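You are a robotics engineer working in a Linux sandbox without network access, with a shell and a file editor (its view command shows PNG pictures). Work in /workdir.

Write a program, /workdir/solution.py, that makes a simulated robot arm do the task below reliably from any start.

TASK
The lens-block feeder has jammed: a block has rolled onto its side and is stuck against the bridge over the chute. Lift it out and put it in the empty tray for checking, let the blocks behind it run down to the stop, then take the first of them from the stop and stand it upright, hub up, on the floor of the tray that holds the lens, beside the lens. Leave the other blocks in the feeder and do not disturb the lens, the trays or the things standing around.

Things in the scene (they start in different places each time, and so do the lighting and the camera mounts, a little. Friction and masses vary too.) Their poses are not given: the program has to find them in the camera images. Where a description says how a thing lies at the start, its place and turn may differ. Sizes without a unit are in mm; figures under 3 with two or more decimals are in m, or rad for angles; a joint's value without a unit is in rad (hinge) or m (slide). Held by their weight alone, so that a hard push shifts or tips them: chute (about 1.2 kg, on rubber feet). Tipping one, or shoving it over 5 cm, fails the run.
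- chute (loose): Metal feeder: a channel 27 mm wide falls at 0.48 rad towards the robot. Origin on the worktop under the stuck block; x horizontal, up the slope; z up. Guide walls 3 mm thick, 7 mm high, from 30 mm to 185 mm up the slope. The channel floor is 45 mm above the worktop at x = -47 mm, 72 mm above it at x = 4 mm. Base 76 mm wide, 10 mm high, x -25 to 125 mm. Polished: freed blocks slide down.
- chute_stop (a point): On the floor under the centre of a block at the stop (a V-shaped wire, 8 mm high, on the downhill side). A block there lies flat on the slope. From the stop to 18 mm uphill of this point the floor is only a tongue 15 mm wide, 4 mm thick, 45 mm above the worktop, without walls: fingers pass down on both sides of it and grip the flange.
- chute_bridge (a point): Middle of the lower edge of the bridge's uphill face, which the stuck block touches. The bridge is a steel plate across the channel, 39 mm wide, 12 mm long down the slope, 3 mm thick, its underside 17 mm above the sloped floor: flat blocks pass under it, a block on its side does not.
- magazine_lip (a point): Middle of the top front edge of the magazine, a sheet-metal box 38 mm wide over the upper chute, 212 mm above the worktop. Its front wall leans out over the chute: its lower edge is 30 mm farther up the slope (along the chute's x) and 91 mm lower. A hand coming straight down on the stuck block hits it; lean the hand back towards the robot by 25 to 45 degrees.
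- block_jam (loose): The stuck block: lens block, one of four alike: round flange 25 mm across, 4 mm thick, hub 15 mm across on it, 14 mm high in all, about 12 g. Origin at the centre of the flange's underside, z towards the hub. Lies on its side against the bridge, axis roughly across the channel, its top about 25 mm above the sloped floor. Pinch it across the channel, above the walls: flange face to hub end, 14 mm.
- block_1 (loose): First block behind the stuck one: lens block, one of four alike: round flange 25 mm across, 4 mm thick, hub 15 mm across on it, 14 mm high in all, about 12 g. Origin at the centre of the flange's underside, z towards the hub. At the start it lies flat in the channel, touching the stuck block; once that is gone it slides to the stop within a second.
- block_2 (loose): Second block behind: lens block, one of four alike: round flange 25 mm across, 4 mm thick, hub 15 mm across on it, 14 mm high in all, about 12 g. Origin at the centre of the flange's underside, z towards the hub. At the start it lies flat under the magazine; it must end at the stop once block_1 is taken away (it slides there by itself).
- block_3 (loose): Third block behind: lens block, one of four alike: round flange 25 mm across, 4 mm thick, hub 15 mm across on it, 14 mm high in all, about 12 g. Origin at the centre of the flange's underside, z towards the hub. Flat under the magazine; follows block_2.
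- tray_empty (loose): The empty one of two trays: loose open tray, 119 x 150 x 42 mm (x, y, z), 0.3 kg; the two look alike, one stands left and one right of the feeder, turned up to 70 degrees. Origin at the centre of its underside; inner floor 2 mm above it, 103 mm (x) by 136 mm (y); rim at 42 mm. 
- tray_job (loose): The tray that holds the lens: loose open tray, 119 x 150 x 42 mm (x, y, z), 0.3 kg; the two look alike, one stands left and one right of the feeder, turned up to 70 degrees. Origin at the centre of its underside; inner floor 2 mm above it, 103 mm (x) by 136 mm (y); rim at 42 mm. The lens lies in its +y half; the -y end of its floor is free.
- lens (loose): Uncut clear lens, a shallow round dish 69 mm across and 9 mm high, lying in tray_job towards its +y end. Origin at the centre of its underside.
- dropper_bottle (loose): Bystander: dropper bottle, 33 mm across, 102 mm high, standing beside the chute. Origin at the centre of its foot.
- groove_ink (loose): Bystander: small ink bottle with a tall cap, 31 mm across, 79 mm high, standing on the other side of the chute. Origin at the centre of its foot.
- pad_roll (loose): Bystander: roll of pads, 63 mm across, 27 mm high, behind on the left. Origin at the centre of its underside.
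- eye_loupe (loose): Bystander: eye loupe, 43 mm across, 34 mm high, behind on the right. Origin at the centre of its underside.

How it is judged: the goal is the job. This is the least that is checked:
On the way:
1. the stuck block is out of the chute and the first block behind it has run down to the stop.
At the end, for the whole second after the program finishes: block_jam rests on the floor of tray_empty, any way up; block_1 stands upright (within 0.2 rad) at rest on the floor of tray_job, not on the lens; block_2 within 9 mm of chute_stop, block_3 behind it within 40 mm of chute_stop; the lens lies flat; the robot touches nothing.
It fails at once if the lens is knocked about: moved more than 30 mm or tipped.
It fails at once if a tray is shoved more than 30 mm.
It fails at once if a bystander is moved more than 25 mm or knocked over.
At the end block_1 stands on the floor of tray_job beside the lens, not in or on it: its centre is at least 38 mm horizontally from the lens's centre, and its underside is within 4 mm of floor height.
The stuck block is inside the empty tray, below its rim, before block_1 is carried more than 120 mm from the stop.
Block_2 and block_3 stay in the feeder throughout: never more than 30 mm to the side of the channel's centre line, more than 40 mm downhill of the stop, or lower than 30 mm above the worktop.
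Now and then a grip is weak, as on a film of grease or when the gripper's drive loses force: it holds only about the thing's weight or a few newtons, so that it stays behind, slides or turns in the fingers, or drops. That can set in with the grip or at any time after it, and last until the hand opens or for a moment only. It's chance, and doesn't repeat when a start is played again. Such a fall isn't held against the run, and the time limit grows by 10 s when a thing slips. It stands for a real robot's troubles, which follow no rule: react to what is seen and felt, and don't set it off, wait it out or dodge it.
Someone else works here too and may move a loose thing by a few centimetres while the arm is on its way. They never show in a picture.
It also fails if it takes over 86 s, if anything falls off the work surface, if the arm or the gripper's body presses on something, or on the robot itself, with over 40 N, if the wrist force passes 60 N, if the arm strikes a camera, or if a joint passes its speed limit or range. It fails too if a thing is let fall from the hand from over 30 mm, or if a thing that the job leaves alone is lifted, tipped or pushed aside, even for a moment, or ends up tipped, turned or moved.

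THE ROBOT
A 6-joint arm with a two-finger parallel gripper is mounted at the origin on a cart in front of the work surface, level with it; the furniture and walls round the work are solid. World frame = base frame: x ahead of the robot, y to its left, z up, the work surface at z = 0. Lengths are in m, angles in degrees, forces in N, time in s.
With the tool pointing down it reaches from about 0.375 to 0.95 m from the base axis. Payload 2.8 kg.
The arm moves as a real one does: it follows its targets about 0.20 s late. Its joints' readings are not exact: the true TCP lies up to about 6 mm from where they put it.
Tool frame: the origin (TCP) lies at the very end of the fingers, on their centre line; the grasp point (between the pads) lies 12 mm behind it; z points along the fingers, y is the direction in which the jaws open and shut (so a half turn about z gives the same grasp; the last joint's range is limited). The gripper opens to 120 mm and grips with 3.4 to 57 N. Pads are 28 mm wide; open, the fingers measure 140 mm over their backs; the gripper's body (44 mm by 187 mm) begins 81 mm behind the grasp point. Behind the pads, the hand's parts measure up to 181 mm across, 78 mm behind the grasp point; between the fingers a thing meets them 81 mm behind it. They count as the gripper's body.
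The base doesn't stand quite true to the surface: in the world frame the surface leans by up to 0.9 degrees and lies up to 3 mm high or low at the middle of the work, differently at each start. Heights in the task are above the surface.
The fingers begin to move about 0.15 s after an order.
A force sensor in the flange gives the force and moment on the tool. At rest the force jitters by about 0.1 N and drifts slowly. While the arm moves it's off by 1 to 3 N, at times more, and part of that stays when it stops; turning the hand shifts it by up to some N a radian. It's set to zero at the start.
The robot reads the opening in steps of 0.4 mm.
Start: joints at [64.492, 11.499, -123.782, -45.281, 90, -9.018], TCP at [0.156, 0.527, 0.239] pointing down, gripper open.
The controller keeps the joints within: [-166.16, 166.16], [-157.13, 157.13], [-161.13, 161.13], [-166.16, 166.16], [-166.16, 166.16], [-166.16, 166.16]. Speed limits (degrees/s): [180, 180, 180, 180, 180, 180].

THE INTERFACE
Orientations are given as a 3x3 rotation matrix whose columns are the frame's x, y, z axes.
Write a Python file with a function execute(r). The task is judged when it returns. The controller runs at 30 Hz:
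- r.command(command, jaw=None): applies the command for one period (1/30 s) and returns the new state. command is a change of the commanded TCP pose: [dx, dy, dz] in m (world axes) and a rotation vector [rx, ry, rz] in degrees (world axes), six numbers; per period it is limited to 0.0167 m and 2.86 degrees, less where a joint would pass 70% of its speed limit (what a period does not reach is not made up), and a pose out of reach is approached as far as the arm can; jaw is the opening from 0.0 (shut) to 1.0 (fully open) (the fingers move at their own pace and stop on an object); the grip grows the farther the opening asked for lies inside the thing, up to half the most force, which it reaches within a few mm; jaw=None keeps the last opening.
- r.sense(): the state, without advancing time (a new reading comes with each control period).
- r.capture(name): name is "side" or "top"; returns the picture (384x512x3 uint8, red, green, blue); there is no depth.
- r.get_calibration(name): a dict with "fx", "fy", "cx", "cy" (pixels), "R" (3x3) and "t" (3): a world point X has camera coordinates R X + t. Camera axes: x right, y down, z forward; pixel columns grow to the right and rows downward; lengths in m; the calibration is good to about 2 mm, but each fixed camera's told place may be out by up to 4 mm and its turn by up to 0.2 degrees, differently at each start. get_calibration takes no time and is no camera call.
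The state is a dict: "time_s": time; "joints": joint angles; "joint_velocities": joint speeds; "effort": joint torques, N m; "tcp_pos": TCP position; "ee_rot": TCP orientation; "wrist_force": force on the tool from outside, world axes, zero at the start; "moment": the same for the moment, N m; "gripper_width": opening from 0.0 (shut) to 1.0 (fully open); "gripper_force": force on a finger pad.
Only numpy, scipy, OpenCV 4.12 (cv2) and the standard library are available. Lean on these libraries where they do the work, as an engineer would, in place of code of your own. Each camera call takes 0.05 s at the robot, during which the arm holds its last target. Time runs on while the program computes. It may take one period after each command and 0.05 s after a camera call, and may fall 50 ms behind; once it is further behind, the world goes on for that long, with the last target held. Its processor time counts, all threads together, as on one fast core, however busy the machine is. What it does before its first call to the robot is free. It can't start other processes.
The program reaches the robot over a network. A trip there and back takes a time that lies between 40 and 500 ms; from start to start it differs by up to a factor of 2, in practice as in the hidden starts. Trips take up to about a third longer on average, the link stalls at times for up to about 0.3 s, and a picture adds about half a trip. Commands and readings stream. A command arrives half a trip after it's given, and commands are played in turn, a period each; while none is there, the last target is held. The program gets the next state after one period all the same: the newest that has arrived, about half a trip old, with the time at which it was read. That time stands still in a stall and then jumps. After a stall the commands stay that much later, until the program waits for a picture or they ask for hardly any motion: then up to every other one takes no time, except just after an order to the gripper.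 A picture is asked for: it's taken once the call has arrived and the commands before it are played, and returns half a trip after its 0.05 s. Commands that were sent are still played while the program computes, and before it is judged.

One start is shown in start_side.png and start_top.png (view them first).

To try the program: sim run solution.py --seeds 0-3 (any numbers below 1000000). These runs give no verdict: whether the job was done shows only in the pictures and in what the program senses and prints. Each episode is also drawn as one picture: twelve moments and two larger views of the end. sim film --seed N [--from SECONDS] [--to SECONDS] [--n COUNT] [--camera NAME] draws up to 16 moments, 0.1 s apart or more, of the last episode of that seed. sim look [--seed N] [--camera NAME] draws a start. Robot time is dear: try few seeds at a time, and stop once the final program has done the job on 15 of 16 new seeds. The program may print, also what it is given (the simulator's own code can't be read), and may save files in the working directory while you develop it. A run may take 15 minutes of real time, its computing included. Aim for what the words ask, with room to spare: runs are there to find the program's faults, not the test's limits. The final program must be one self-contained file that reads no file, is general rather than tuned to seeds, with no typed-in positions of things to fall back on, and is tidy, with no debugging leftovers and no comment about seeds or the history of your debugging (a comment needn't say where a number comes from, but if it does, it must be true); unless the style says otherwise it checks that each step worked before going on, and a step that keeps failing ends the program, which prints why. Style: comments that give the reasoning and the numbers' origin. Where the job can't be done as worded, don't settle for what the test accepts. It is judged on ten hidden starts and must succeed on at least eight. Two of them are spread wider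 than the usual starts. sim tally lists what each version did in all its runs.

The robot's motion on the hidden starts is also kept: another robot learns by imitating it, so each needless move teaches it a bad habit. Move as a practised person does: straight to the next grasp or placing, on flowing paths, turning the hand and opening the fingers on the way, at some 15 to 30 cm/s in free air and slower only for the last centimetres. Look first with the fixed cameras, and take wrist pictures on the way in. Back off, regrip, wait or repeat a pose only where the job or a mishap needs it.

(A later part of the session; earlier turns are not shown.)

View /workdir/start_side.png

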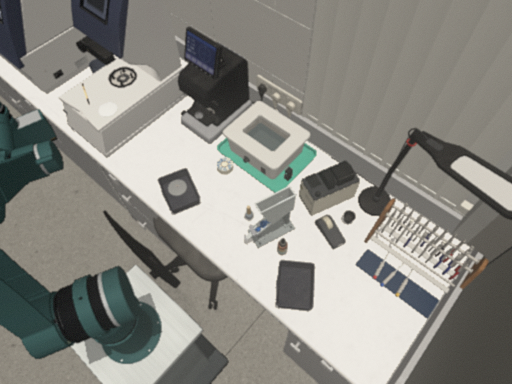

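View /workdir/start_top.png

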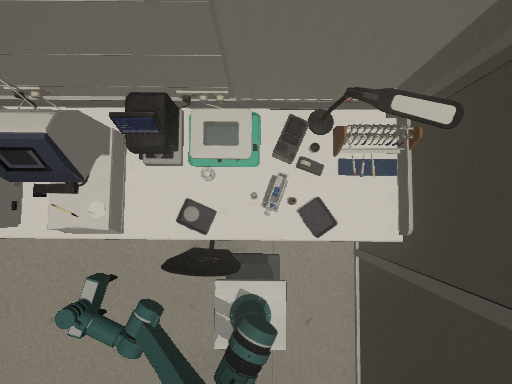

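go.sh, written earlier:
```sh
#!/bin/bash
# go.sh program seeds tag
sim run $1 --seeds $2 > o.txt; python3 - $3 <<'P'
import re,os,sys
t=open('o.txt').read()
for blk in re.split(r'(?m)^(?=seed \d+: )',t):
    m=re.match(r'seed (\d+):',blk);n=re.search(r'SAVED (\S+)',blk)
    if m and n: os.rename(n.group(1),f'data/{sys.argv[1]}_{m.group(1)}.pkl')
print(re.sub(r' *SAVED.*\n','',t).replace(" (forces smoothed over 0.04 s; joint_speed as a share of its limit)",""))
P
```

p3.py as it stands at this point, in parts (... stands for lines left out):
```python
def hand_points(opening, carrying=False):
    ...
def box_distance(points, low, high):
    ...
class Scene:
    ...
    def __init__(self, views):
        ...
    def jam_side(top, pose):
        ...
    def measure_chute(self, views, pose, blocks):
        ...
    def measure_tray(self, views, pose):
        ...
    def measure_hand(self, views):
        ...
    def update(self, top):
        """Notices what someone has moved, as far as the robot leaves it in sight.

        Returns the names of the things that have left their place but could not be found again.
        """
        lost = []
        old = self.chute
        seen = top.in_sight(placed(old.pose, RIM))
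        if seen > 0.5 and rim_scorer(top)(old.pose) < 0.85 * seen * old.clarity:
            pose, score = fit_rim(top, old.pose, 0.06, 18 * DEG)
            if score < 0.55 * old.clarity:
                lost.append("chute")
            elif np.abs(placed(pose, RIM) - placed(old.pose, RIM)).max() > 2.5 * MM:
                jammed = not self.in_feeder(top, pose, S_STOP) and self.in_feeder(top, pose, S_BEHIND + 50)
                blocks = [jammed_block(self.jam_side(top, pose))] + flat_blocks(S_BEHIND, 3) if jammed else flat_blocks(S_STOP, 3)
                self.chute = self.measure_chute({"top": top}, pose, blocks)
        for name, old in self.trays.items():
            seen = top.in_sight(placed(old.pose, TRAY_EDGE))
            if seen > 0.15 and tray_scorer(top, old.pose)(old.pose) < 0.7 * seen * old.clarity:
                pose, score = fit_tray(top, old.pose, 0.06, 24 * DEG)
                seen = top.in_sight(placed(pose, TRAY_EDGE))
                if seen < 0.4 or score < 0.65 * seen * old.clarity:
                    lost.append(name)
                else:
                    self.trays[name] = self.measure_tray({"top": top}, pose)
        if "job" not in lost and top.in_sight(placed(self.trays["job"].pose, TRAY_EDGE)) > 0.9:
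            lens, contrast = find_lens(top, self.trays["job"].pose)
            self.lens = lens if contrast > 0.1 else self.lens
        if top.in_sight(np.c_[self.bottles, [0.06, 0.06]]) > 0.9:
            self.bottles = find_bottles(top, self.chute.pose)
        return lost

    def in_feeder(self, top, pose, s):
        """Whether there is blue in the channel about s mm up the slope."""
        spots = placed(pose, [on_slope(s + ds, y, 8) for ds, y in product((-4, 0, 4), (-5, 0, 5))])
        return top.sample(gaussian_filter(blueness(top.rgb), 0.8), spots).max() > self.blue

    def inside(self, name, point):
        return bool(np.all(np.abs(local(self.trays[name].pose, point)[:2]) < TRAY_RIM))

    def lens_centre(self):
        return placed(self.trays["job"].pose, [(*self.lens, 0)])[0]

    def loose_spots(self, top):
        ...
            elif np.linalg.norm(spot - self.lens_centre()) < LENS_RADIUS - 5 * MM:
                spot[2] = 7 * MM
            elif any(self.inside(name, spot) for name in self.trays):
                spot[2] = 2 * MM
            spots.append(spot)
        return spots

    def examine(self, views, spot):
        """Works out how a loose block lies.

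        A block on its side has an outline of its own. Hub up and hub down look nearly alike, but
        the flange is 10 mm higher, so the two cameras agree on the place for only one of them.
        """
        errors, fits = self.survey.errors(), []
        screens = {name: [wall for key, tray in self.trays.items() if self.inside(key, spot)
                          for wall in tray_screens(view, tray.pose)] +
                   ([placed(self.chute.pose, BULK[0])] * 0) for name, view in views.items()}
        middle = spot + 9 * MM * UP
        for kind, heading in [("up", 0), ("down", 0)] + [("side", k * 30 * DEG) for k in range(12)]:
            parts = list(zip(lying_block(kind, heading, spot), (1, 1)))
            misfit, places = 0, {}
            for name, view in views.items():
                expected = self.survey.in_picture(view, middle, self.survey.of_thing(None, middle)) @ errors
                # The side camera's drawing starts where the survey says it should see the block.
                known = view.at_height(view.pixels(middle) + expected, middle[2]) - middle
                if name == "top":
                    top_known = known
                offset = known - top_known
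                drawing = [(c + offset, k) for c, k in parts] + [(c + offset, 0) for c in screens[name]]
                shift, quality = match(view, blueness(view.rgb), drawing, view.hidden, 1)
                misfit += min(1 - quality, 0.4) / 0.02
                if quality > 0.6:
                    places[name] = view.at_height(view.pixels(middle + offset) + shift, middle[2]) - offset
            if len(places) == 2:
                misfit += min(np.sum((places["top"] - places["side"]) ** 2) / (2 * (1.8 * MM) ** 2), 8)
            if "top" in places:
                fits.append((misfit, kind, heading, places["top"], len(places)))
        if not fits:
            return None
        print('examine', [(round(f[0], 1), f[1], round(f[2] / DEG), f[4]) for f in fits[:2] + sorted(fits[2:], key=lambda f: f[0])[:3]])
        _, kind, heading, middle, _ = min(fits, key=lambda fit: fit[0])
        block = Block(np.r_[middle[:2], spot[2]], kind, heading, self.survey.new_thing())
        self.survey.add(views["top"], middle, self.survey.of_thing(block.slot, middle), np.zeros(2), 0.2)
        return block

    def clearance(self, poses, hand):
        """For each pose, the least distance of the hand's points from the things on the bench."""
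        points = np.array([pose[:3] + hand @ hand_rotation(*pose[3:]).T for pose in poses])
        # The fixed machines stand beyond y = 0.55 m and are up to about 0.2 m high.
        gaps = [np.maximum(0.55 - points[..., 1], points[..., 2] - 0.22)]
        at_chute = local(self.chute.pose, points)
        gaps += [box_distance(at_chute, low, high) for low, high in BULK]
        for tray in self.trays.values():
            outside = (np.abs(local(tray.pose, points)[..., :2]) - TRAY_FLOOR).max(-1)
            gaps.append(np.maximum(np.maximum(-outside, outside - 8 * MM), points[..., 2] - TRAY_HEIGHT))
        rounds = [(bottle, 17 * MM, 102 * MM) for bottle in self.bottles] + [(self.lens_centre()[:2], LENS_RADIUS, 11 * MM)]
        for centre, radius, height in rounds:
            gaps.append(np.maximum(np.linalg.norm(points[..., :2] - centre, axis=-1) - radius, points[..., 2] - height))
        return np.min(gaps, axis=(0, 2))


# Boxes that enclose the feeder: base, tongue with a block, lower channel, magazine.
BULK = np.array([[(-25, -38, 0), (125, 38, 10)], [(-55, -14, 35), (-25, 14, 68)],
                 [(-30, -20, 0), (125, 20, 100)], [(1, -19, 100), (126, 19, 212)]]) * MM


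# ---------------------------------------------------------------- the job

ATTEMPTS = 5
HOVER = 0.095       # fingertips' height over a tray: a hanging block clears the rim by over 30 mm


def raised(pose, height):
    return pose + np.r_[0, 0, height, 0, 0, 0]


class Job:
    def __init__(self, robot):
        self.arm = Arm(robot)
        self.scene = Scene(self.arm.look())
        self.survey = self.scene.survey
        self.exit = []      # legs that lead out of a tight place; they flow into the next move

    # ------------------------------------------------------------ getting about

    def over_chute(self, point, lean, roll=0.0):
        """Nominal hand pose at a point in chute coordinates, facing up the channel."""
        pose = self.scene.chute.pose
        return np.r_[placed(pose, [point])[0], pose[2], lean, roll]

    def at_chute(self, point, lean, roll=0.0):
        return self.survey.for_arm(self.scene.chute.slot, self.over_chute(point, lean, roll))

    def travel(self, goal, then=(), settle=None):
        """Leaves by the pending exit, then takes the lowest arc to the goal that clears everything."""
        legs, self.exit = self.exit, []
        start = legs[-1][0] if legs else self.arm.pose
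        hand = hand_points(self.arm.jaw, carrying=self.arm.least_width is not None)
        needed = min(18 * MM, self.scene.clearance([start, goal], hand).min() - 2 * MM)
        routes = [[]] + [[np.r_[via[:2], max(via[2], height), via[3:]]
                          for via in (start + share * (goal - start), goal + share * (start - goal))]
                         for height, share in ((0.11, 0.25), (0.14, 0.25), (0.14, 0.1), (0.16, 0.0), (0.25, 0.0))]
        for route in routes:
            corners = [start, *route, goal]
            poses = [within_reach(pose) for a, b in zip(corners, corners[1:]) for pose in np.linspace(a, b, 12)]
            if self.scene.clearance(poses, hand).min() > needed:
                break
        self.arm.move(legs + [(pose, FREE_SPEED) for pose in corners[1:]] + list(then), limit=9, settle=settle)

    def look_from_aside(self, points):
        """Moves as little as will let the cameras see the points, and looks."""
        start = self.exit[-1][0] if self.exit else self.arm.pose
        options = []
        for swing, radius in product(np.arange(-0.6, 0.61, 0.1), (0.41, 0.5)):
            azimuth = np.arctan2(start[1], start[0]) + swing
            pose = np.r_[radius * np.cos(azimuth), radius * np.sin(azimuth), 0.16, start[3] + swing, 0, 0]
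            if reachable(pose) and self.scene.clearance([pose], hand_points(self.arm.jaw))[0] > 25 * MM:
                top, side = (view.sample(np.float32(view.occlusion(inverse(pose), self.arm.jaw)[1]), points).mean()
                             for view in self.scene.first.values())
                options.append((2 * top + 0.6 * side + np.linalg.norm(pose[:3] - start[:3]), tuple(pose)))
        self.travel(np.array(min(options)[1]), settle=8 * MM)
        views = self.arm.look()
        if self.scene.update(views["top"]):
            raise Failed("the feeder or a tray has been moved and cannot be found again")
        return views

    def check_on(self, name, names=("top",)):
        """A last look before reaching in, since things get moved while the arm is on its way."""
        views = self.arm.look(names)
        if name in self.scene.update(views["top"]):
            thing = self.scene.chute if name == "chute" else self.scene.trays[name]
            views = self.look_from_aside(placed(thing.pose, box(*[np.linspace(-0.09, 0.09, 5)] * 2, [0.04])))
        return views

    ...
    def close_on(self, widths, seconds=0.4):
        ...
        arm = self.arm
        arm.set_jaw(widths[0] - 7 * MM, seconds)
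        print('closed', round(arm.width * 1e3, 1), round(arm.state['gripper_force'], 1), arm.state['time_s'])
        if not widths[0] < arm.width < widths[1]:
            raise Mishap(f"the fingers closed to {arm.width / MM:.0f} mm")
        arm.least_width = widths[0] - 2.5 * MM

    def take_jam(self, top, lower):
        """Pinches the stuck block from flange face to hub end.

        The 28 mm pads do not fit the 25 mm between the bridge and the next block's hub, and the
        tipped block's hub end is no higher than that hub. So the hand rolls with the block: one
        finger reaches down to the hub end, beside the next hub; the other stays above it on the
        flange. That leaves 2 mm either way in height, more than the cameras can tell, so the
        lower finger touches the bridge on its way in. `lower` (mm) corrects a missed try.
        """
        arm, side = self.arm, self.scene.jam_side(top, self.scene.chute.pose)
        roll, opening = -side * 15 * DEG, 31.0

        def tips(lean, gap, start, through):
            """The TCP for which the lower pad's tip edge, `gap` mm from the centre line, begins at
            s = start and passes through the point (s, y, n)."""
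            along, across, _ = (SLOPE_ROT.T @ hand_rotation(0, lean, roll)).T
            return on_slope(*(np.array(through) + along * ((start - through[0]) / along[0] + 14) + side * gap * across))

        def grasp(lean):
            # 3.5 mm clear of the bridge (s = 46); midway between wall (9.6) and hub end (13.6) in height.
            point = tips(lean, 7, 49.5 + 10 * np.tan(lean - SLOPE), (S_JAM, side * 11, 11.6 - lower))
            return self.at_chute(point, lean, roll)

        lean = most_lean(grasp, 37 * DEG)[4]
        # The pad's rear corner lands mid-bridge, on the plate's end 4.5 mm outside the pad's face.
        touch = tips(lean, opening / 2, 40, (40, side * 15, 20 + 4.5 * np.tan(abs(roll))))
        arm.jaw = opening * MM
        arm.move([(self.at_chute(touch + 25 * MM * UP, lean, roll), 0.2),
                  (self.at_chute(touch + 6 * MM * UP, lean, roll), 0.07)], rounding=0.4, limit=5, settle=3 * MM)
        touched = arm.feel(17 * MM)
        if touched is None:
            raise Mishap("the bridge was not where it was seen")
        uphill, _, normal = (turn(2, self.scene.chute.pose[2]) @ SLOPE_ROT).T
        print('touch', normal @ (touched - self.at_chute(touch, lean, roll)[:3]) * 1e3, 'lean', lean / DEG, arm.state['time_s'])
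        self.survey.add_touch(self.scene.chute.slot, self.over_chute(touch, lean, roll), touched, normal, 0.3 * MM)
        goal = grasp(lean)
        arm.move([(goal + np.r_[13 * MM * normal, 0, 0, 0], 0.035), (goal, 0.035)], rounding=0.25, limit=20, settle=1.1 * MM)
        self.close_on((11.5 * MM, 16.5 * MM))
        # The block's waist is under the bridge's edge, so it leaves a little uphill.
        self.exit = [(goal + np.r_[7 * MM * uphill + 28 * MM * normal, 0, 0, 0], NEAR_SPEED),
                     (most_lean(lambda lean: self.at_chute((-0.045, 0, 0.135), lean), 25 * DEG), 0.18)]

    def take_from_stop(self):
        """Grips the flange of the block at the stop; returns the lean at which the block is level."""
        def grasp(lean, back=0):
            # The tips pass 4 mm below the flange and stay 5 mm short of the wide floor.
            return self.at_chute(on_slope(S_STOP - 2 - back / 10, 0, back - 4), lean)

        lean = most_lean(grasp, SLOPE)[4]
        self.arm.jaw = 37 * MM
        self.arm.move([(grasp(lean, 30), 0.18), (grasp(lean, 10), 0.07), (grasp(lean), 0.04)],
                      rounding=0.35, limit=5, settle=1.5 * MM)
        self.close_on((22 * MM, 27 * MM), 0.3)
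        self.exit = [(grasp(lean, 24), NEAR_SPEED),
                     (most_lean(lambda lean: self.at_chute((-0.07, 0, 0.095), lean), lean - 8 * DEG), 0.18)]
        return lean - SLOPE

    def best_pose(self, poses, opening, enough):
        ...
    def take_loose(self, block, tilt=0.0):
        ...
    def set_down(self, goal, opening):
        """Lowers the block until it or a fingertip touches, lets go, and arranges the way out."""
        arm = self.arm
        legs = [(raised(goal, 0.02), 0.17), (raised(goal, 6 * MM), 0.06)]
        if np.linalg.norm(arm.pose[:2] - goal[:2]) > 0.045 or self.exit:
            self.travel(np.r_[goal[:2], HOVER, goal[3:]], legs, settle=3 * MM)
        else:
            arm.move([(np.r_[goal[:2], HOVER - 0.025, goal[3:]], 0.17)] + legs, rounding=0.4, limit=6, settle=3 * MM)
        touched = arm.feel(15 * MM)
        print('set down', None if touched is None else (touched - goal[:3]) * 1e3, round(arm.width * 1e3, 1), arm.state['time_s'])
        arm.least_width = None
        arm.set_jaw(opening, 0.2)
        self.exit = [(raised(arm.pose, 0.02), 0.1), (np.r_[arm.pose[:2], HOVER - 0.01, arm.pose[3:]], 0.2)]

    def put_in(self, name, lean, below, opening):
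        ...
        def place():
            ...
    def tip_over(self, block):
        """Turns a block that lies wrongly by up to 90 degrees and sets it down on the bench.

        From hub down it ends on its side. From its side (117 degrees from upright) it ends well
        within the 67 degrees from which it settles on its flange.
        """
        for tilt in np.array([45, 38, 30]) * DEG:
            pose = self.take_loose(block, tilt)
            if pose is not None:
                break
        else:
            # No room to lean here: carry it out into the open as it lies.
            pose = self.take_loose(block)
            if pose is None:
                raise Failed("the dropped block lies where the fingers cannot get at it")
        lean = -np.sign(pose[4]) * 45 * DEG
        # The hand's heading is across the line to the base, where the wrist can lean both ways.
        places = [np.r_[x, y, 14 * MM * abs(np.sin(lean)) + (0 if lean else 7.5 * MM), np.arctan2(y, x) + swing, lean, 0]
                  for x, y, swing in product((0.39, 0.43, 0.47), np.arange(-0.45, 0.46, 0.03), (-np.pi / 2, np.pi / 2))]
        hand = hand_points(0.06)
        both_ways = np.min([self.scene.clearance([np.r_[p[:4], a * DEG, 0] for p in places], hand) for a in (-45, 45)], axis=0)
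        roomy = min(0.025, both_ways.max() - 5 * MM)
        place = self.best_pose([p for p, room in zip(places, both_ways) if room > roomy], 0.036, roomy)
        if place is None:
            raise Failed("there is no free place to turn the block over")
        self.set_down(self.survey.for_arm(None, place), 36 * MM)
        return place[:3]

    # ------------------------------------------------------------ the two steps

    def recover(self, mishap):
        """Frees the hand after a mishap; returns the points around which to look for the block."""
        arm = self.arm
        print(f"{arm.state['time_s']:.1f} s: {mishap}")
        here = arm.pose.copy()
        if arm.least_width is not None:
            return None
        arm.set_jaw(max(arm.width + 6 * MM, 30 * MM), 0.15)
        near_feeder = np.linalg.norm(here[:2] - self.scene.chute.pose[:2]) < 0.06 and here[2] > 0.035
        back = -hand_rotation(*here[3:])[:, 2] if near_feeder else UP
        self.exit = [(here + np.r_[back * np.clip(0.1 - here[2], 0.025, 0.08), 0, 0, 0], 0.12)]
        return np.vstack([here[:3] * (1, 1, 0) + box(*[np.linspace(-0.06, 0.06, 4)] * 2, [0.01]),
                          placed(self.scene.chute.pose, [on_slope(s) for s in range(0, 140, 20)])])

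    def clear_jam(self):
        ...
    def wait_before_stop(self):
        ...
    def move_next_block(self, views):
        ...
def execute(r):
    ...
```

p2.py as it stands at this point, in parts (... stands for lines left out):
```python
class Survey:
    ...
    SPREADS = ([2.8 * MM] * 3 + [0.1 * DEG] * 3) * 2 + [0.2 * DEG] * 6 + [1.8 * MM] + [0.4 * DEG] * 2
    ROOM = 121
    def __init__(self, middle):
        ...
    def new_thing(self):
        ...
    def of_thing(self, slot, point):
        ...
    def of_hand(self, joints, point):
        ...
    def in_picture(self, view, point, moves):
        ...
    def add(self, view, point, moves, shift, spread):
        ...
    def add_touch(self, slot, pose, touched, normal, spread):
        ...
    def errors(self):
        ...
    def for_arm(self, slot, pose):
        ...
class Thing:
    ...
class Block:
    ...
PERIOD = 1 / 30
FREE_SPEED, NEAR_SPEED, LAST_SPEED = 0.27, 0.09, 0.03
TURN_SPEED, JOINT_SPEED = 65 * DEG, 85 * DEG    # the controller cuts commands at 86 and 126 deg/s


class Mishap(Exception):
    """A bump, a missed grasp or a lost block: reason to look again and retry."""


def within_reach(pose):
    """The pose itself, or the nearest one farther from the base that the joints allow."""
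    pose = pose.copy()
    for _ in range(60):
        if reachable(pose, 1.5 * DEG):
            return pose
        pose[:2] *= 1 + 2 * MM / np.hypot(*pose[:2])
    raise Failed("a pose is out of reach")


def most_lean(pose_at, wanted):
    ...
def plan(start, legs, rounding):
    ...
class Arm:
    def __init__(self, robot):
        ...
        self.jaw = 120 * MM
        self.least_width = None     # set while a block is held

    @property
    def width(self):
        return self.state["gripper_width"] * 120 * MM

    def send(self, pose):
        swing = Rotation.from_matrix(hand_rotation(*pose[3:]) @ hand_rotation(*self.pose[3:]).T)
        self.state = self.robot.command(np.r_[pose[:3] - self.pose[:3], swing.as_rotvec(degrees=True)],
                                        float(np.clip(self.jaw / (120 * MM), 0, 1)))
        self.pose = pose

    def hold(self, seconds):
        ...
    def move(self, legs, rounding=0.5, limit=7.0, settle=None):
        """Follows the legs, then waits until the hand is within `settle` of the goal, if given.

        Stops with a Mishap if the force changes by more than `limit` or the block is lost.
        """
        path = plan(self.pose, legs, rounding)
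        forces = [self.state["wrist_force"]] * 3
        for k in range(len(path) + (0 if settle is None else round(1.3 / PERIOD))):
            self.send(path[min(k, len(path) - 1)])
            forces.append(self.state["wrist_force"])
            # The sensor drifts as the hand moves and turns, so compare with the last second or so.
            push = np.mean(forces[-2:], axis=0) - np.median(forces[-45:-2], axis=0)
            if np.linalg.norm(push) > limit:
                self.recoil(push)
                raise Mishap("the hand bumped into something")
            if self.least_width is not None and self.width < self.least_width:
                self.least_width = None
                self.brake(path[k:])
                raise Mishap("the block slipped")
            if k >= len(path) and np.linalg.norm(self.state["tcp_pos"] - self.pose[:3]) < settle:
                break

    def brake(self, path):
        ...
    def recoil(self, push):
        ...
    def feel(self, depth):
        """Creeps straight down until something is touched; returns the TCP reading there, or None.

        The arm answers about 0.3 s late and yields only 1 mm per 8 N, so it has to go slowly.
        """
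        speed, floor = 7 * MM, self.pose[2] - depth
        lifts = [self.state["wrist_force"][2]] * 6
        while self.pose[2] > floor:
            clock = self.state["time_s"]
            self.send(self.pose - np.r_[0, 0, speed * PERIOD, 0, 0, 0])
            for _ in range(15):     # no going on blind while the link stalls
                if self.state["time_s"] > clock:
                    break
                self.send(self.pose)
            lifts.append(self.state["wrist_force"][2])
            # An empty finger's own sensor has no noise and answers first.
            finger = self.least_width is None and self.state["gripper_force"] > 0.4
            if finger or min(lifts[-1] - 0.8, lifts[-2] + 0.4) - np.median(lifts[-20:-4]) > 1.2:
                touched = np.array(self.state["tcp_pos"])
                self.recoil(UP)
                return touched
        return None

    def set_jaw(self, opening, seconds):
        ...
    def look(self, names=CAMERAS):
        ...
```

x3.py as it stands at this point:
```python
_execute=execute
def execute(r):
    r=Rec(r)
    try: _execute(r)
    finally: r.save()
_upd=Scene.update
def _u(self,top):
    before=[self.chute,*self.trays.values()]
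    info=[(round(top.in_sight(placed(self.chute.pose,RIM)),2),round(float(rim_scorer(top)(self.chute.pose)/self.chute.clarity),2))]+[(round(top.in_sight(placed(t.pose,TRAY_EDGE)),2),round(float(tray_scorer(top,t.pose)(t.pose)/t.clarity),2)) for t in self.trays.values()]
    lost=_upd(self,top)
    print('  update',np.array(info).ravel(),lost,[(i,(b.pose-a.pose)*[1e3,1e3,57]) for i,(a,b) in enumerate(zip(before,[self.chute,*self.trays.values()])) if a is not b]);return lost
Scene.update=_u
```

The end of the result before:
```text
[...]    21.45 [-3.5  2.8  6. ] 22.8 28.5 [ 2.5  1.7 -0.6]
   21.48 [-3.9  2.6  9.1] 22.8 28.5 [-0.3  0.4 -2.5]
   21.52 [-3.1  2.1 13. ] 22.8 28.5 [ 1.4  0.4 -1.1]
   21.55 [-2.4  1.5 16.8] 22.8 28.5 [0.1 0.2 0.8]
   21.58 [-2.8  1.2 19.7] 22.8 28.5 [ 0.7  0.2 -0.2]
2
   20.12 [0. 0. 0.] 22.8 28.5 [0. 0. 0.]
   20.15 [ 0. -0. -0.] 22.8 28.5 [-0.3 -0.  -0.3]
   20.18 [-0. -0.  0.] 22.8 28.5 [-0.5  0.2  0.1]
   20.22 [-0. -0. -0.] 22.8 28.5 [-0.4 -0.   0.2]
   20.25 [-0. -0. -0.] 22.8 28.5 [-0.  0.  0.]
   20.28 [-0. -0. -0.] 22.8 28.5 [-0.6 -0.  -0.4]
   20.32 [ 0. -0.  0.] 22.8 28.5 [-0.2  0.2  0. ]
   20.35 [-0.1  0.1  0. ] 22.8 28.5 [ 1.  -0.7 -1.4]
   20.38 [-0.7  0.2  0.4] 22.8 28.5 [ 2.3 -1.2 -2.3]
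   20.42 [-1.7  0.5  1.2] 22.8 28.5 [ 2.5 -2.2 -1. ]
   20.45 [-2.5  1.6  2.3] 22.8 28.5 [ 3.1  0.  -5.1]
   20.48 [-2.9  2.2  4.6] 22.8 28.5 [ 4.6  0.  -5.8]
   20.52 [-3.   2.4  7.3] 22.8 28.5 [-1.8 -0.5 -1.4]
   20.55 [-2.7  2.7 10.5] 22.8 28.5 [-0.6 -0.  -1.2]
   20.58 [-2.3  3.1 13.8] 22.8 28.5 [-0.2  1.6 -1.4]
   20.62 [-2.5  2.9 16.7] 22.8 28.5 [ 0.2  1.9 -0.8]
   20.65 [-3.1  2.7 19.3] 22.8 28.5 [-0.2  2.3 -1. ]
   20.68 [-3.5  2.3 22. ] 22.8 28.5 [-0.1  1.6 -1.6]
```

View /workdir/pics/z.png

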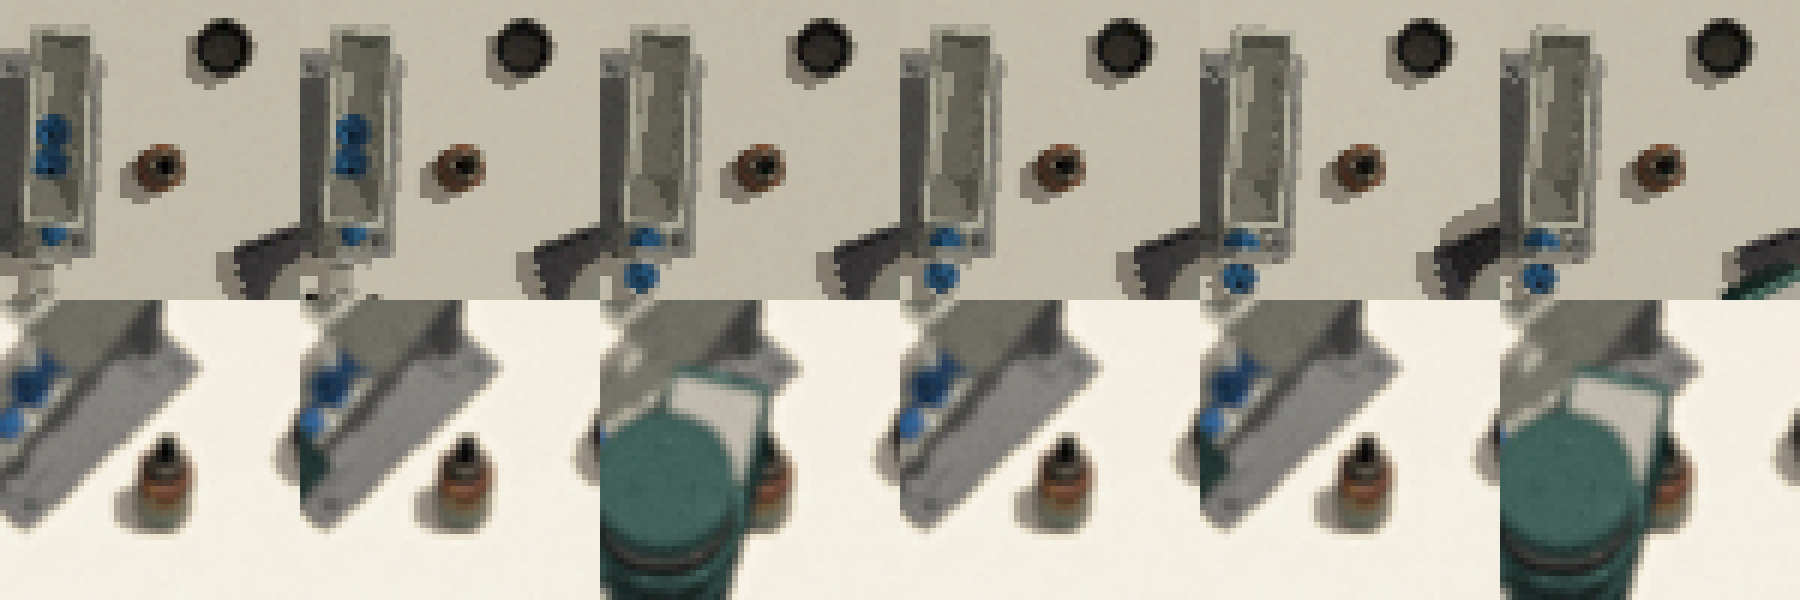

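```bash
cd /workdir; python3 - <<'E'
s=open('p3.py').read()
# ---- examine
a=s.index("    def examine(");b=s.index("    def clearance(")
s=s[:a]+'''    def examine(self, views, spot):
        """Works out how a loose block lies, by trying its outlines in each picture; None if none fits."""
        top, middle = views["top"], spot + 9 * MM * UP
        offsets = {name: self.apparent(view, None, middle) - self.apparent(top, None, middle)
                   for name, view in views.items()}
        fits = []
        for kind, heading in [("up", 0), ("down", 0)] + [("side", k * 20 * DEG) for k in range(18)]:
            results = []
            for name, view in views.items():
                parts = [(part, 1) for part in lying_block(kind, heading, spot)]
                parts += [(wall, 0) for key, tray in self.trays.items() if self.inside(key, spot)
                          for wall in tray_screens(view, tray.pose)]
                drawing = [(corners + offsets[name], layer) for corners, layer in parts]
                results.append(match(view, blueness(view.rgb), drawing, view.hidden, 1))
            if results[0][1] > 0.6:
                fits.append((sum(max(quality, 0.6) for _, quality in results), kind, heading, results[0][0]))
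        if not fits:
            return None
        print('examine', [(round(float(f[0]), 3), f[1], round(f[2] / DEG)) for f in fits[:2] + sorted(fits[2:], key=lambda f: -f[0])[:4]])
        # A flat block's shading makes it look a little lopsided, so it gets the benefit of the doubt.
        _, kind, heading, shift = max(fits, key=lambda fit: fit[0] + 0.01 * (fit[1] != "side"))
        middle = top.at_height(top.pixels(middle) + shift, middle[2])
        if kind != "side":
            # Both ways up have the same outline, but the flange's underside is plain and the hub has a dark bore.
            u, v = top.pixels(middle + 5 * MM * UP)
            rows, columns = np.ogrid[:top.shape[0], :top.shape[1]]
            face = top.rgb[np.hypot(columns - u, rows - v) < 1.8][:, 1:].mean(1)
            print('face', kind, np.sort(face / np.median(face)).round(2))
            kind = "up" if face.min() < 0.9 * np.median(face) else "down"
        block = Block(np.r_[middle[:2], spot[2]], kind, heading, self.survey.new_thing())
        self.survey.add(top, middle, self.survey.of_thing(block.slot, middle), np.zeros(2), 0.2)
        return block

    def apparent(self, view, slot, point):
        """Where, at its nominal height, a point should appear to a camera, given the known errors."""
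        shift = self.survey.in_picture(view, point, self.survey.of_thing(slot, point)) @ self.survey.errors()
        return view.at_height(view.pixels(point) + shift, point[2])

'''+s[b:]
a=s.index("    def in_feeder(");b=s.index("    def inside(")
s=s[:a]+'''    def blue_at(self, view, points):
        return view.sample(gaussian_filter(blueness(view.rgb), 0.8), points).max() > self.blue

    def in_feeder(self, views, s):
        """Whether a camera sees a block in the channel s mm up the slope."""
        points = placed(self.chute.pose, [on_slope(s, y, 6) for y in (-5, 0, 5)])
        return any(self.blue_at(view, np.array([self.apparent(view, self.chute.slot, p) for p in points]))
                   for view in views.values())

'''+s[b:]
s=s.replace("jammed = not self.in_feeder(top, pose, S_STOP) and self.in_feeder(top, pose, S_BEHIND + 50)","jammed = self.blue_at(top, placed(pose, [on_slope(S_BEHIND + 50, n=6)]))")
# ---- touches
s=s.replace('''        arm.move([(self.at_chute(touch + 25 * MM * UP, lean, roll), 0.2),
                  (self.at_chute(touch + 6 * MM * UP, lean, roll), 0.07)], rounding=0.4, limit=5, settle=3 * MM)
        touched = arm.feel(17 * MM)
''','''        expected = self.at_chute(touch, lean, roll)
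        touched = arm.land([(raised(expected, 0.025), 0.2)], expected)
''')
s=s.replace("limit=20, settle=1.1 * MM)\n        self.close_on((11.5 * MM, 16.5 * MM))","""limit=20, settle=2 * MM)
        try:
            self.close_on((11.3 * MM, 16.5 * MM))
        except Mishap:
            # Too narrow is the flange alone (too high); too wide is a wall or the next hub (too low).
            self.lower += 1.5 if arm.width < 14 * MM else -1.5
            raise""")
s=s.replace("def take_jam(self, top, lower):","def take_jam(self, top):").replace("11.6 - lower","11.6 - self.lower").replace(" `lower` (mm) corrects a missed try.","")
s=s.replace("they flow into the next move\n","they flow into the next move\n        self.doubt = None   # points to look at before going on, after something went wrong\n        self.lower = 0.0    # mm by which missed tries have corrected the pinch's height\n")
s=s.replace('''        def grasp(lean, back=0):
            # The tips pass 4 mm below the flange and stay 5 mm short of the wide floor.
            return self.at_chute(on_slope(S_STOP - 2 - back / 10, 0, back - 4), lean)
''','''        def grasp(lean, above=0, uphill=0):
            # The tips pass 4 mm below the flange and stay 6 mm short of the wide floor.
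            return self.at_chute(on_slope(S_STOP - 2.5 + uphill, 0, above - 4), lean)
''')
s=s.replace("(grasp(lean, 30), 0.18), (grasp(lean, 10), 0.07), (grasp(lean), 0.04)],\n                      rounding=0.35, limit=5, settle=1.5 * MM)","(grasp(lean, 30, -3), 0.18), (grasp(lean, 10, -1), 0.07), (grasp(lean), 0.04)],\n                      rounding=0.35, limit=5, settle=2.5 * MM)")
s=s.replace("        self.exit = [(grasp(lean, 24), NEAR_SPEED),","        # Joint friction drags the hand 3 mm downhill as it sets off, so it aims uphill, off the wire.\n        self.exit = [(grasp(lean, 3, 4), 0.025), (grasp(lean, 24, 2), NEAR_SPEED),")
a=s.index("        legs = [(raised(goal, 0.02), 0.17)");b=s.index("        print('set down'")
s=s[:a]+'''        if self.exit or np.linalg.norm(arm.pose[:2] - goal[:2]) > 0.045:
            self.travel(np.r_[goal[:2], HOVER, goal[3:]])
        legs = [(np.r_[goal[:2], HOVER - 0.025, goal[3:]], 0.17), (raised(goal, 0.02), 0.17)]
        touched = arm.land(legs, goal)
'''+s[b:]
s=s.replace("def travel(self, goal, then=(), settle=None):","def travel(self, goal, settle=None):").replace(" + list(then), limit=9",", limit=9")
s=s.replace('''    def look_from_aside(self, points):
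        """Moves as little as will let the cameras see the points, and looks."""''','''    def look_from_aside(self, points, names=CAMERAS):
        """Moves as little as will let the named cameras see the points, and looks."""''')
s=s.replace('''for swing, radius in product(np.arange(-0.6, 0.61, 0.1), (0.41, 0.5)):
            azimuth = np.arctan2(start[1], start[0]) + swing
            pose = np.r_[radius * np.cos(azimuth), radius * np.sin(azimuth), 0.16, start[3] + swing, 0, 0]''','''for swing, radius in product(np.arange(-0.6, 0.61, 0.1), (0.41, 0.47, max(0.41, np.hypot(*start[:2]) - 0.06))):
            azimuth = np.arctan2(start[1], start[0]) + swing
            pose = np.r_[radius * np.cos(azimuth), radius * np.sin(azimuth), 0.145, start[3] + swing, 0, 0]''')
s=s.replace('''                top, side = (view.sample(np.float32(view.occlusion(inverse(pose), self.arm.jaw)[1]), points).mean()
                             for view in self.scene.first.values())
                options.append((2 * top + 0.6 * side + np.linalg.norm(pose[:3] - start[:3]), tuple(pose)))
        self.travel(np.array(min(options)[1]), settle=8 * MM)
        views = self.arm.look()
''','''                cost = np.linalg.norm(pose[:3] - start[:3])
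                for name, weight in zip(names, (3, 0.8)):
                    view = self.scene.first[name]
                    cost += weight * view.sample(np.float32(view.occlusion(inverse(pose), self.arm.jaw)[1]), points).mean()
                options.append((cost, tuple(pose)))
        self.travel(np.array(min(options)[1]), settle=8 * MM)
        views = self.arm.look(names)
''')
s=s.replace("placed(thing.pose, box(*[np.linspace(-0.09, 0.09, 5)] * 2, [0.04]))","around(thing.pose, 0.09)")
s=s.replace("class Job:",'''def around(point, reach):
    """A patch of points just above the worktop."""
    return box(*[np.linspace(-reach, reach, 5)] * 2, [0.01]) + (*point[:2], 0)


class Job:''')
s=s.replace("        return place[:3]\n","")
s=s.replace("ATTEMPTS = 5","ATTEMPTS = 6")
a=s.index("    def recover(")
s=s[:a]+'''    def keep_trying(self, attempt, aim):
        """Repeats an attempt until it reports success, backing out after each mishap."""
        arm = self.arm
        for _ in range(ATTEMPTS):
            try:
                if attempt():
                    return
            except Mishap as mishap:
                print(f"{arm.state['time_s']:.1f} s: {mishap}")
                here = arm.pose
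                if not arm.holding:
                    arm.set_jaw(max(arm.width + 6 * MM, 28 * MM), 0.15)
                in_feeder = np.linalg.norm(here[:2] - self.scene.chute.pose[:2]) < 0.06 and here[2] > 0.03
                back = -hand_rotation(*here[3:])[:, 2] if in_feeder else UP
                self.exit = [(here + np.r_[back * np.clip(0.12 - here[2], 0, 0.07), 0, 0, 0], 0.12)]
                self.doubt = np.vstack([around(here, 0.07), self.scene.channel()])
        raise Failed(f"{ATTEMPTS} attempts did not {aim}")

    def search(self, wanted):
        """Looks over the place in doubt. Returns the views and the spots of the wanted loose blocks.

        If there are none and no block too many in the feeder, looks once more behind the arm.
        """
        scene, points, self.doubt = self.scene, self.doubt, None
        views = self.look_from_aside(points)
        return views, [spot for spot in scene.loose_spots(views["top"]) if wanted(spot)]

    def wait_before_stop(self):
        self.arm.jaw = self.arm.jaw
        self.travel(most_lean(lambda lean: self.at_chute((-0.08, 0, 0.115), lean), 15 * DEG), settle=0.012)
        return self.check_on("chute")

    def clear_jam(self):
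        """One attempt to get the stuck block into the empty tray, from wherever it is by now."""
        scene, arm, block = self.scene, self.arm, None
        if self.doubt is not None:
            views, spots = self.search(lambda spot: True)
            print('search', spots, [scene.in_feeder(views, s) for s in (S_STOP, 64, 90, 128)])
            if any(scene.inside("empty", spot) for spot in spots):
                self.wait_before_stop()
                return True
            if spots and not arm.holding:
                block = scene.examine(views, spots[0])
        if block is not None:
            if self.take_loose(block) is None:
                raise Failed("the dropped block lies where the fingers cannot get at it")
        elif not arm.holding:
            arm.jaw = 31 * MM
            self.travel(most_lean(lambda lean: self.at_chute((-0.06, 0, 0.15), lean), 20 * DEG), settle=3 * MM)
            views = self.check_on("chute", CAMERAS)
            scene.measure_hand(views)
            self.take_jam(views["top"])
        self.put_in("empty", 0.0, 16 * MM if block is None else 7.5 * MM, 31 * MM)
        views = self.wait_before_stop()
        if any(scene.inside("empty", spot) for spot in scene.loose_spots(views["top"])):
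            print('stop', [scene.in_feeder(views, s) for s in (S_STOP, 64, 90, 128)])
            return True
        self.doubt = around(scene.trays["empty"].pose, 0.08)
        return False

    def is_placed(self, block):
        scene = self.scene
        return (block is not None and block.kind == "up" and scene.inside("job", block.spot)
                and np.linalg.norm(block.spot - scene.lens_centre()) > 44 * MM)

    def place_next(self):
        """One attempt to stand the next block beside the lens, from wherever it is by now."""
        scene, arm, block = self.scene, self.arm, None
        if self.doubt is not None:
            views, spots = self.search(lambda spot: not scene.inside("empty", spot))
            print('search', spots, [scene.in_feeder(views, s) for s in (S_STOP, 64, 90, 128)])
            if spots and not arm.holding:
                block = scene.examine(views, spots[0])
                if self.is_placed(block):
                    return True
            elif not arm.holding:
                self.wait_before_stop()
        if block is None:
            if not arm.holding:
                self.level = self.take_from_stop()
            self.put_in("job", self.level, 0.0, 32 * MM)
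        elif block.kind == "up":
            if self.take_loose(block) is None:
                raise Failed("the dropped block lies where the fingers cannot get at it")
            self.level = 0.0
            self.put_in("job", self.level, 7.5 * MM, 32 * MM)
        else:
            self.tip_over(block)
            self.doubt = around(arm.pose, 0.04)
            return False
        here = arm.pose
        views = self.look_from_aside(around(here, 0.02), ("top",))
        spots = [spot for spot in scene.loose_spots(views["top"]) if scene.inside("job", spot)]
        print('stop', [scene.in_feeder(views, s) for s in (S_STOP, 64, 90, 128)])
        if spots and self.is_placed(scene.examine(views, spots[0])):
            return True
        self.doubt = around(here, 0.06)
        return False


def execute(r):
    try:
        job = Job(r)
        job.keep_trying(job.clear_jam, "get the stuck block into the empty tray")
        job.keep_trying(job.place_next, "stand the next block beside the lens")
        print("Done.")
    except Failed as failure:
        print("Giving up:", failure)
'''
s=s.replace('''    def inside(self''','''    def channel(self):
        return placed(self.chute.pose, [on_slope(s, n=6) for s in range(0, 140, 6)])

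    def inside(self''')
s=s.replace("carrying=self.arm.least_width is not None","carrying=self.arm.holding")
open('p3.py','w').write(s)
s=open('p2.py').read()
s=s.replace('''    def send(self''','''    @property
    def holding(self):
        return self.least_width is not None

    def send(self''')
s=s.replace("if self.least_width is not None and self.width","if self.holding and self.width").replace("finger = self.least_width is None and","finger = not self.holding and")
s=s.replace('''                self.recoil(push)
                raise Mishap("the hand bumped into something")''','''                where = np.array(self.state["tcp_pos"])
                self.recoil(push)
                raise Bump(where)''')
s=s.replace('''def within_reach''','''class Bump(Mishap):
    def __init__(self, where):
        super().__init__("the hand bumped into something")
        self.where = where


def within_reach''')
a=s.index("    def feel(");b=s.index("        lifts = [")
s=s[:a]+'''    def land(self, legs, expected):
        """Comes down to where a surface is expected; returns the TCP reading at the touch, or None.

        The arm answers about 0.3 s late and yields only 1 mm per 8 N, so the last millimetres, over
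        which the surface's height is uncertain, are crept.
        """
        try:
            self.move(legs + [(expected + np.r_[0, 0, 6 * MM, 0, 0, 0], 0.06)], rounding=0.4, limit=5, settle=3 * MM)
        except Bump as bump:
            if bump.where[2] > expected[2] + 12 * MM:
                raise
            return bump.where
        speed, floor = 7 * MM, expected[2] - 10 * MM
'''+s[b:]
open('p2.py','w').write(s)
s=open('x3.py').read()
s=s.replace("    lost=_upd(self,top)\n","    lost=_upd(self,top);print('  chute drift',((polish(rim_scorer(top),self.chute.pose,.06)[0]-self.chute.pose)*[1e3,1e3,57]).round(1),end='')\n")
open('x3.py','w').write(s)
E
cat p1.py p2.py p3.py rec.py x3.py > dev.py; ./go.sh dev.py 8-15 x3 | sed 's/np.True_/T/g;s/np.False_/F/g'
```

```text
seed 8: ran (27.77 s, 0.76 s of it while the program computed)
  peaks: {'wrist_N': 13.32, 'joint_speed': 0.42}
  printed:
      chute drift [0. 0. 0.]  update [1.   1.   1.   0.99 1.   0.99] [] []
    touch -0.20514849059809495 lean 37.0 6.6083
    closed 12.7 26.8 8.5083
      chute drift [0. 0. 0.]  update [1.   0.95 1.   1.   0.46 0.42] [] []
    set down [ 0.085 -0.167  0.925] 12.3 13.65
      chute drift [0. 0. 0.]  update [1.   0.96 1.   1.   1.   1.  ] [] []
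    stop [True, True, False, False]
    closed 23.2 28.5 19.2417
      chute drift [ 0.  -0.2  0.1]  update [1.   0.94 0.48 0.36 1.   1.  ] [] []
    set down [ 0.206 -0.1    2.084] 23.2 23.9083
      chute drift [ 0.  -0.2  0.1]  update [1.   0.94 0.78 0.68 1.   1.  ] [] []
    stop [True, False, False, False]
    examine [(0.978, 'up', 0), (0.978, 'down', 0), (0.957, 'side', 60), (0.955, 'side', 140), (0.955, 'side', 40), (0.954, 'side', 120)]
    face down [0.42 0.79 0.93 0.99 0.99 1.01 1.19 1.21 1.24 1.26]
    Done.
seed 9: ran (28.64 s, 0.96 s of it while the program computed)
  peaks: {'wrist_N': 15.15, 'joint_speed': 0.47}
  printed:
      chute drift [0. 0. 0.]  update [1.   0.99 1.   1.   1.   0.95] [] []
    touch -0.846260377780356 lean 37.0 7.4833
    closed 14.6 23.5 9.4167
      chute drift [0.  0.1 0. ]  update [1.   0.97 1.   0.99 0.43 0.41] [] []
    set down [ 0.197 -0.103  1.302] 12.7 14.1917
      chute drift [0.  0.1 0. ]  update [1.   0.97 1.   1.   0.98 0.95] [] []
    stop [True, False, False, False]
    closed 23.2 28.5 19.3833
      chute drift [-0.5  0.4 -0.2]  update [1.   0.97 0.47 0.4  1.   1.  ] [] []
    set down [0.131 0.142 0.55 ] 23.2 24.6417
      chute drift [-0.5  0.4 -0.2]  update [1.   0.98 0.57 0.5  1.   1.  ] [] []
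    stop [True, False, False, False]
    examine [(0.984, 'up', 0), (0.983, 'down', 0), (0.968, 'side', 40), (0.966, 'side', 60), (0.957, 'side', 20), (0.956, 'side', 80)]
    face up [0.73 0.84 0.91 0.97 0.99 1.01 1.02 1.07 1.12 1.14]
    Done.
seed 10: ran (59.78 s, 1.77 s of it while the program computed)
  peaks: {'wrist_N': 19.58, 'joint_speed': 0.48}
  printed:
      chute drift [0. 0. 0.]  update [1.   1.   1.   0.99 1.   1.01] [] []
    touch 1.663174632399466 lean 37.0 6.725
    closed 20.6 25.6 8.6167
    8.6 s: the fingers closed to 21 mm
      chute drift [-0.   0.1 -0.1]  update [1.   1.   1.   1.   0.52 0.5 ] [] []
    search [] [False, True, False, True]
      chute drift [0. 0. 0.]  update [1.   1.   1.   1.   1.   1.01] [] []
    touch -0.01293381058316892 lean 37.0 16.25
    closed 18.7 24.9 18.1167
    18.1 s: the fingers closed to 19 mm
      chute drift [-0.   0.1 -0.1]  update [1.   1.   1.   1.   0.52 0.52] [] []
    search [] [False, True, False, True]
      chute drift [ 0.  -0.1  0. ]  update [1.   0.99 1.   0.99 1.   1.01] [] []
    touch 0.014546021222774024 lean 37.0 25.95
    closed 16.8 24.8 27.825
    27.8 s: the fingers closed to 17 mm
      chute drift [0. 0. 0.]  update [1.   1.   1.   1.   0.52 0.52] [] []
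    search [] [False, True, False, True]
      chute drift [0. 0. 0.]  update [1.   1.   1.   0.99 1.   1.01] [] []
    touch 0.019832876940279298 lean 37.0 35.625
    closed 4.5 5.3 37.6583
    37.7 s: the fingers closed to 4 mm
      chute drift [0. 0. 0.]  update [1.   0.99 1.   1.   0.51 0.51] [] []
    search [] [False, True, False, True]
      chute drift [0. 0. 0.]  update [1.   0.99 1.   0.99 1.   1.01] [] []
    touch 0.655738307602801 lean 37.0 45.4917
    closed 4.5 9.1 47.6333
    47.6 s: the fingers closed to 4 mm
      chute drift [0. 0. 0.]  update [1.   0.96 1.   1.   0.52 0.49] [] []
    search [] [False, True, False, True]
      chute drift [0. 0. 0.]  update [1.   0.96 1.   1.   1.   1.01] [] []
    touch -0.1408813161457729 lean 37.0 55.6583
    closed 4.5 0.0 57.6583
    57.7 s: the fingers closed to 4 mm
    Giving up: 6 attempts did not get the stuck block into the empty tray
seed 11: ran (29.68 s, 0.97 s of it while the program computed)
  peaks: {'wrist_N': 10.13, 'joint_speed': 0.49}
  printed:
      chute drift [ 0.1 -0.1  0.1]  update [1.   0.99 1.   0.99 0.86 0.84] [] []
    touch -4.14791407262108 lean 37.0 7.6583
    closed 13.8 25.9 9.625
      chute drift [ 0.1  0.2 -0.1]  update [1.   0.95 1.   1.   0.44 0.38] [] []
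    set down [ 0.164  0.111 -0.917] 12.7 14.875
      chute drift [ 0.1  0.2 -0.1]  update [1.   0.95 1.   0.99 0.92 0.91] [] []
    stop [True, False, False, False]
    closed 23.2 28.5 19.9417
      chute drift [ 0.  -0.3  0.2]  update [1.   0.94 0.54 0.58 1.   1.  ] [] []
    set down [ 0.057 -0.029  1.275] 23.2 25.7583
      chute drift [ 0.  -0.3  0.2]  update [1.   0.95 0.77 0.71 1.   1.  ] [] []
    stop [True, False, False, False]
    examine [(0.974, 'up', 0), (0.972, 'down', 0), (0.972, 'side', 280), (0.971, 'side', 260), (0.958, 'side', 300), (0.956, 'side', 240)]
    face up [0.48 0.87 0.91 0.94 0.97 1.03 1.04 1.13 1.18 1.31]
    Done.
seed 12: ran (30.12 s, 1.19 s of it while the program computed)
  peaks: {'wrist_N': 9.82, 'joint_speed': 0.43}
  printed:
      chute drift [0. 0. 0.]  update [1.   1.   1.   1.   1.   0.99] [] []
    touch -0.8042791610688047 lean 37.0 6.4917
    closed 13.8 24.5 8.525
      chute drift [ 0.3 -0.1  0.1]  update [1.   0.94 1.   1.   0.36 0.24] ['empty'] []
      chute drift [ 0.3 -0.1  0.1]  update [1.   0.94 1.   1.   1.   1.  ] [] []
    set down [0.228 0.125 6.159] 12.3 16.2417
      chute drift [ 0.3 -0.1  0.1]  update [1.   0.94 1.   1.   1.   0.99] [] []
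    stop [True, True, False, False]
    closed 22.8 28.5 21.4833
      chute drift [ 0.  -0.1  0.1]  update [1.   0.93 0.28 0.22 1.   0.99] [] []
    set down [-0.055 -0.333  3.588] 22.8 26.2333
      chute drift [0. 0. 0.]  update [1.   0.94 0.83 0.71 1.   0.99] [] []
    stop [True, False, False, False]
    examine [(0.984, 'up', 0), (0.984, 'down', 0), (0.97, 'side', 300), (0.969, 'side', 320), (0.965, 'side', 280), (0.96, 'side', 340)]
    face down [0.65 0.66 0.69 0.93 1.   1.02 1.06 1.19 1.27]
    Done.
seed 13: ran (28.7 s, 0.65 s of it while the program computed)
  peaks: {'wrist_N': 11.31, 'joint_speed': 0.47}
  printed:
      chute drift [-0.1 -0.1  0.1]  update [1.   1.   1.   1.   1.   1.01] [] []
    touch 0.17700254913369817 lean 31.999999999999993 6.6
    closed 13.1 27.3 8.4
      chute drift [-0.6  0.   0.1]  update [1.   0.91 1.   0.99 0.46 0.44] [] []
    set down [ 0.228 -0.272 -0.319] 12.7 13.5083
      chute drift [-0.6  0.   0.1]  update [1.   0.92 1.   1.   1.   1.  ] [] []
    stop [True, False, False, False]
    closed 22.8 28.5 19.0833
      chute drift [-0.1  0.   0. ]  update [1.   0.92 0.37 0.29 1.   0.99] [] []
    set down [0.122 0.076 3.69 ] 22.8 24.95
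      chute drift [-0.1  0.   0. ]  update [1.   0.92 0.67 0.56 1.   0.99] [] []
    stop [True, False, False, False]
    examine [(0.977, 'up', 0), (0.976, 'down', 0), (0.961, 'side', 120), (0.959, 'side', 100), (0.955, 'side', 140), (0.954, 'side', 80)]
    face up [0.7  0.76 0.95 0.96 0.99 1.   1.   1.03 1.09 1.1  1.13 1.23]
    Done.
seed 14: ran (60.55 s, 1.63 s of it while the program computed)
  peaks: {'wrist_N': 6.63, 'joint_speed': 0.48}
  printed:
      chute drift [0. 0. 0.]  update [1.   1.   1.   1.   0.95 0.93] [] []
    touch -2.2543020521361985 lean 37.0 7.275
    closed 20.2 25.6 9.275
    9.3 s: the fingers closed to 20 mm
      chute drift [-1.7 -0.2  0.4]  update [1.   0.97 1.   1.   0.83 0.8 ] [] []
    search [] [False, True, True, True]
      chute drift [-1.6 -0.   0.3]  update [1.   0.96 1.   1.   0.97 0.95] [] []
    touch 0.8959604659238506 lean 37.0 16.8417
    closed 19.4 25.0 18.8083
    18.8 s: the fingers closed to 19 mm
      chute drift [-1.6 -0.   0.3]  update [1.   0.97 1.   1.   0.84 0.8 ] [] []
    search [] [False, True, True, True]
      chute drift [-1.6 -0.   0.3]  update [1.   0.97 1.   1.   0.97 0.96] [] []
    touch 0.4635326749251828 lean 37.0 26.425
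    closed 17.2 24.9 28.3917
    28.4 s: the fingers closed to 17 mm
      chute drift [-1.6 -0.1  0.4]  update [1.   0.97 1.   1.   0.84 0.81] [] []
    search [] [False, True, True, True]
      chute drift [-1.6 -0.   0.3]  update [1.   0.96 1.   1.   0.97 0.96] [] []
    touch 0.2789116044110218 lean 37.0 36.1083
    closed 16.1 23.6 38.075
    39.0 s: the block slipped
      chute drift [-1.6 -0.1  0.4]  update [1.   0.97 1.   1.   0.49 0.43] [] []
    search [] [False, True, True, True]
      chute drift [-1.6 -0.   0.3]  update [1.   0.97 1.   1.   0.97 0.95] [] []
    touch 0.23244696027184855 lean 37.0 46.525
    closed 4.5 7.7 48.6583
    48.7 s: the fingers closed to 4 mm
      chute drift [-1.6 -0.   0.3]  update [1.   0.97 1.   1.   0.84 0.8 ] [] []
    search [] [False, True, True, True]
      chute drift [-1.6 -0.1  0.4]  update [1.   0.97 1.   0.99 0.97 0.95] [] []
    touch 0.21484434479385556 lean 37.0 56.3417
    closed 6.4 24.0 58.4417
    58.4 s: the fingers closed to 6 mm
    Giving up: 6 attempts did not get the stuck block into the empty tray
seed 15: ran (30.34 s, 0.77 s of it while the program computed)
  peaks: {'wrist_N': 29.13, 'joint_speed': 0.48}
  printed:
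      chute drift [-0.  -0.1  0.1]  update [1.   1.   1.   0.99 1.   1.  ] [] []
    touch -1.457069343083885 lean 27.499999999999986 6.775
    closed 12.7 27.8 8.6417
    9.4 s: the hand bumped into something
    9.7 s: the hand bumped into something
    9.8 s: the hand bumped into something
      chute drift [-1.   0.3  0. ]  update [1.   0.99 1.   1.   0.89 0.9 ] [] []
    search [] [True, True, False, False]
      chute drift [-0.4 -0.   0.2]  update [1.   0.99 1.   1.   0.61 0.58] [] []
    set down [0.433 0.23  3.155] 12.3 15.9833
      chute drift [-0.7  0.3  0. ]  update [1.   0.99 1.   0.99 1.   1.  ] [] []
    stop [True, False, False, False]
    closed 23.2 28.5 21.5
      chute drift [-2.2 -2.   1.8]  update [1.   0.95 0.58 0.56 1.   0.99] [] []
    set down [-0.097 -0.219  1.256] 23.2 26.55
      chute drift [-2.2 -2.   1.8]  update [1.   0.95 1.   1.   1.   0.99] [] []
    stop [True, False, False, False]
    examine [(0.975, 'up', 0), (0.975, 'down', 0), (0.978, 'side', 200), (0.973, 'side', 300), (0.968, 'side', 180), (0.967, 'side', 320)]
    face up [0.77 0.8  0.96 1.   1.   1.09 1.1  1.1  1.1 ]
    Done.
seed 8 drawn, picture: /workdir/pics/film_47_8.png
seed 9 drawn, picture: /workdir/pics/film_47_9.png
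seed 10 drawn, picture: /workdir/pics/film_47_10.png
seed 11 drawn, picture: /workdir/pics/film_47_11.png
seed 12 drawn, picture: /workdir/pics/film_47_12.png
seed 13 drawn, picture: /workdir/pics/film_47_13.png
seed 14 drawn, picture: /workdir/pics/film_47_14.png
seed 15 drawn, picture: /workdir/pics/film_47_15.png
8 run
```

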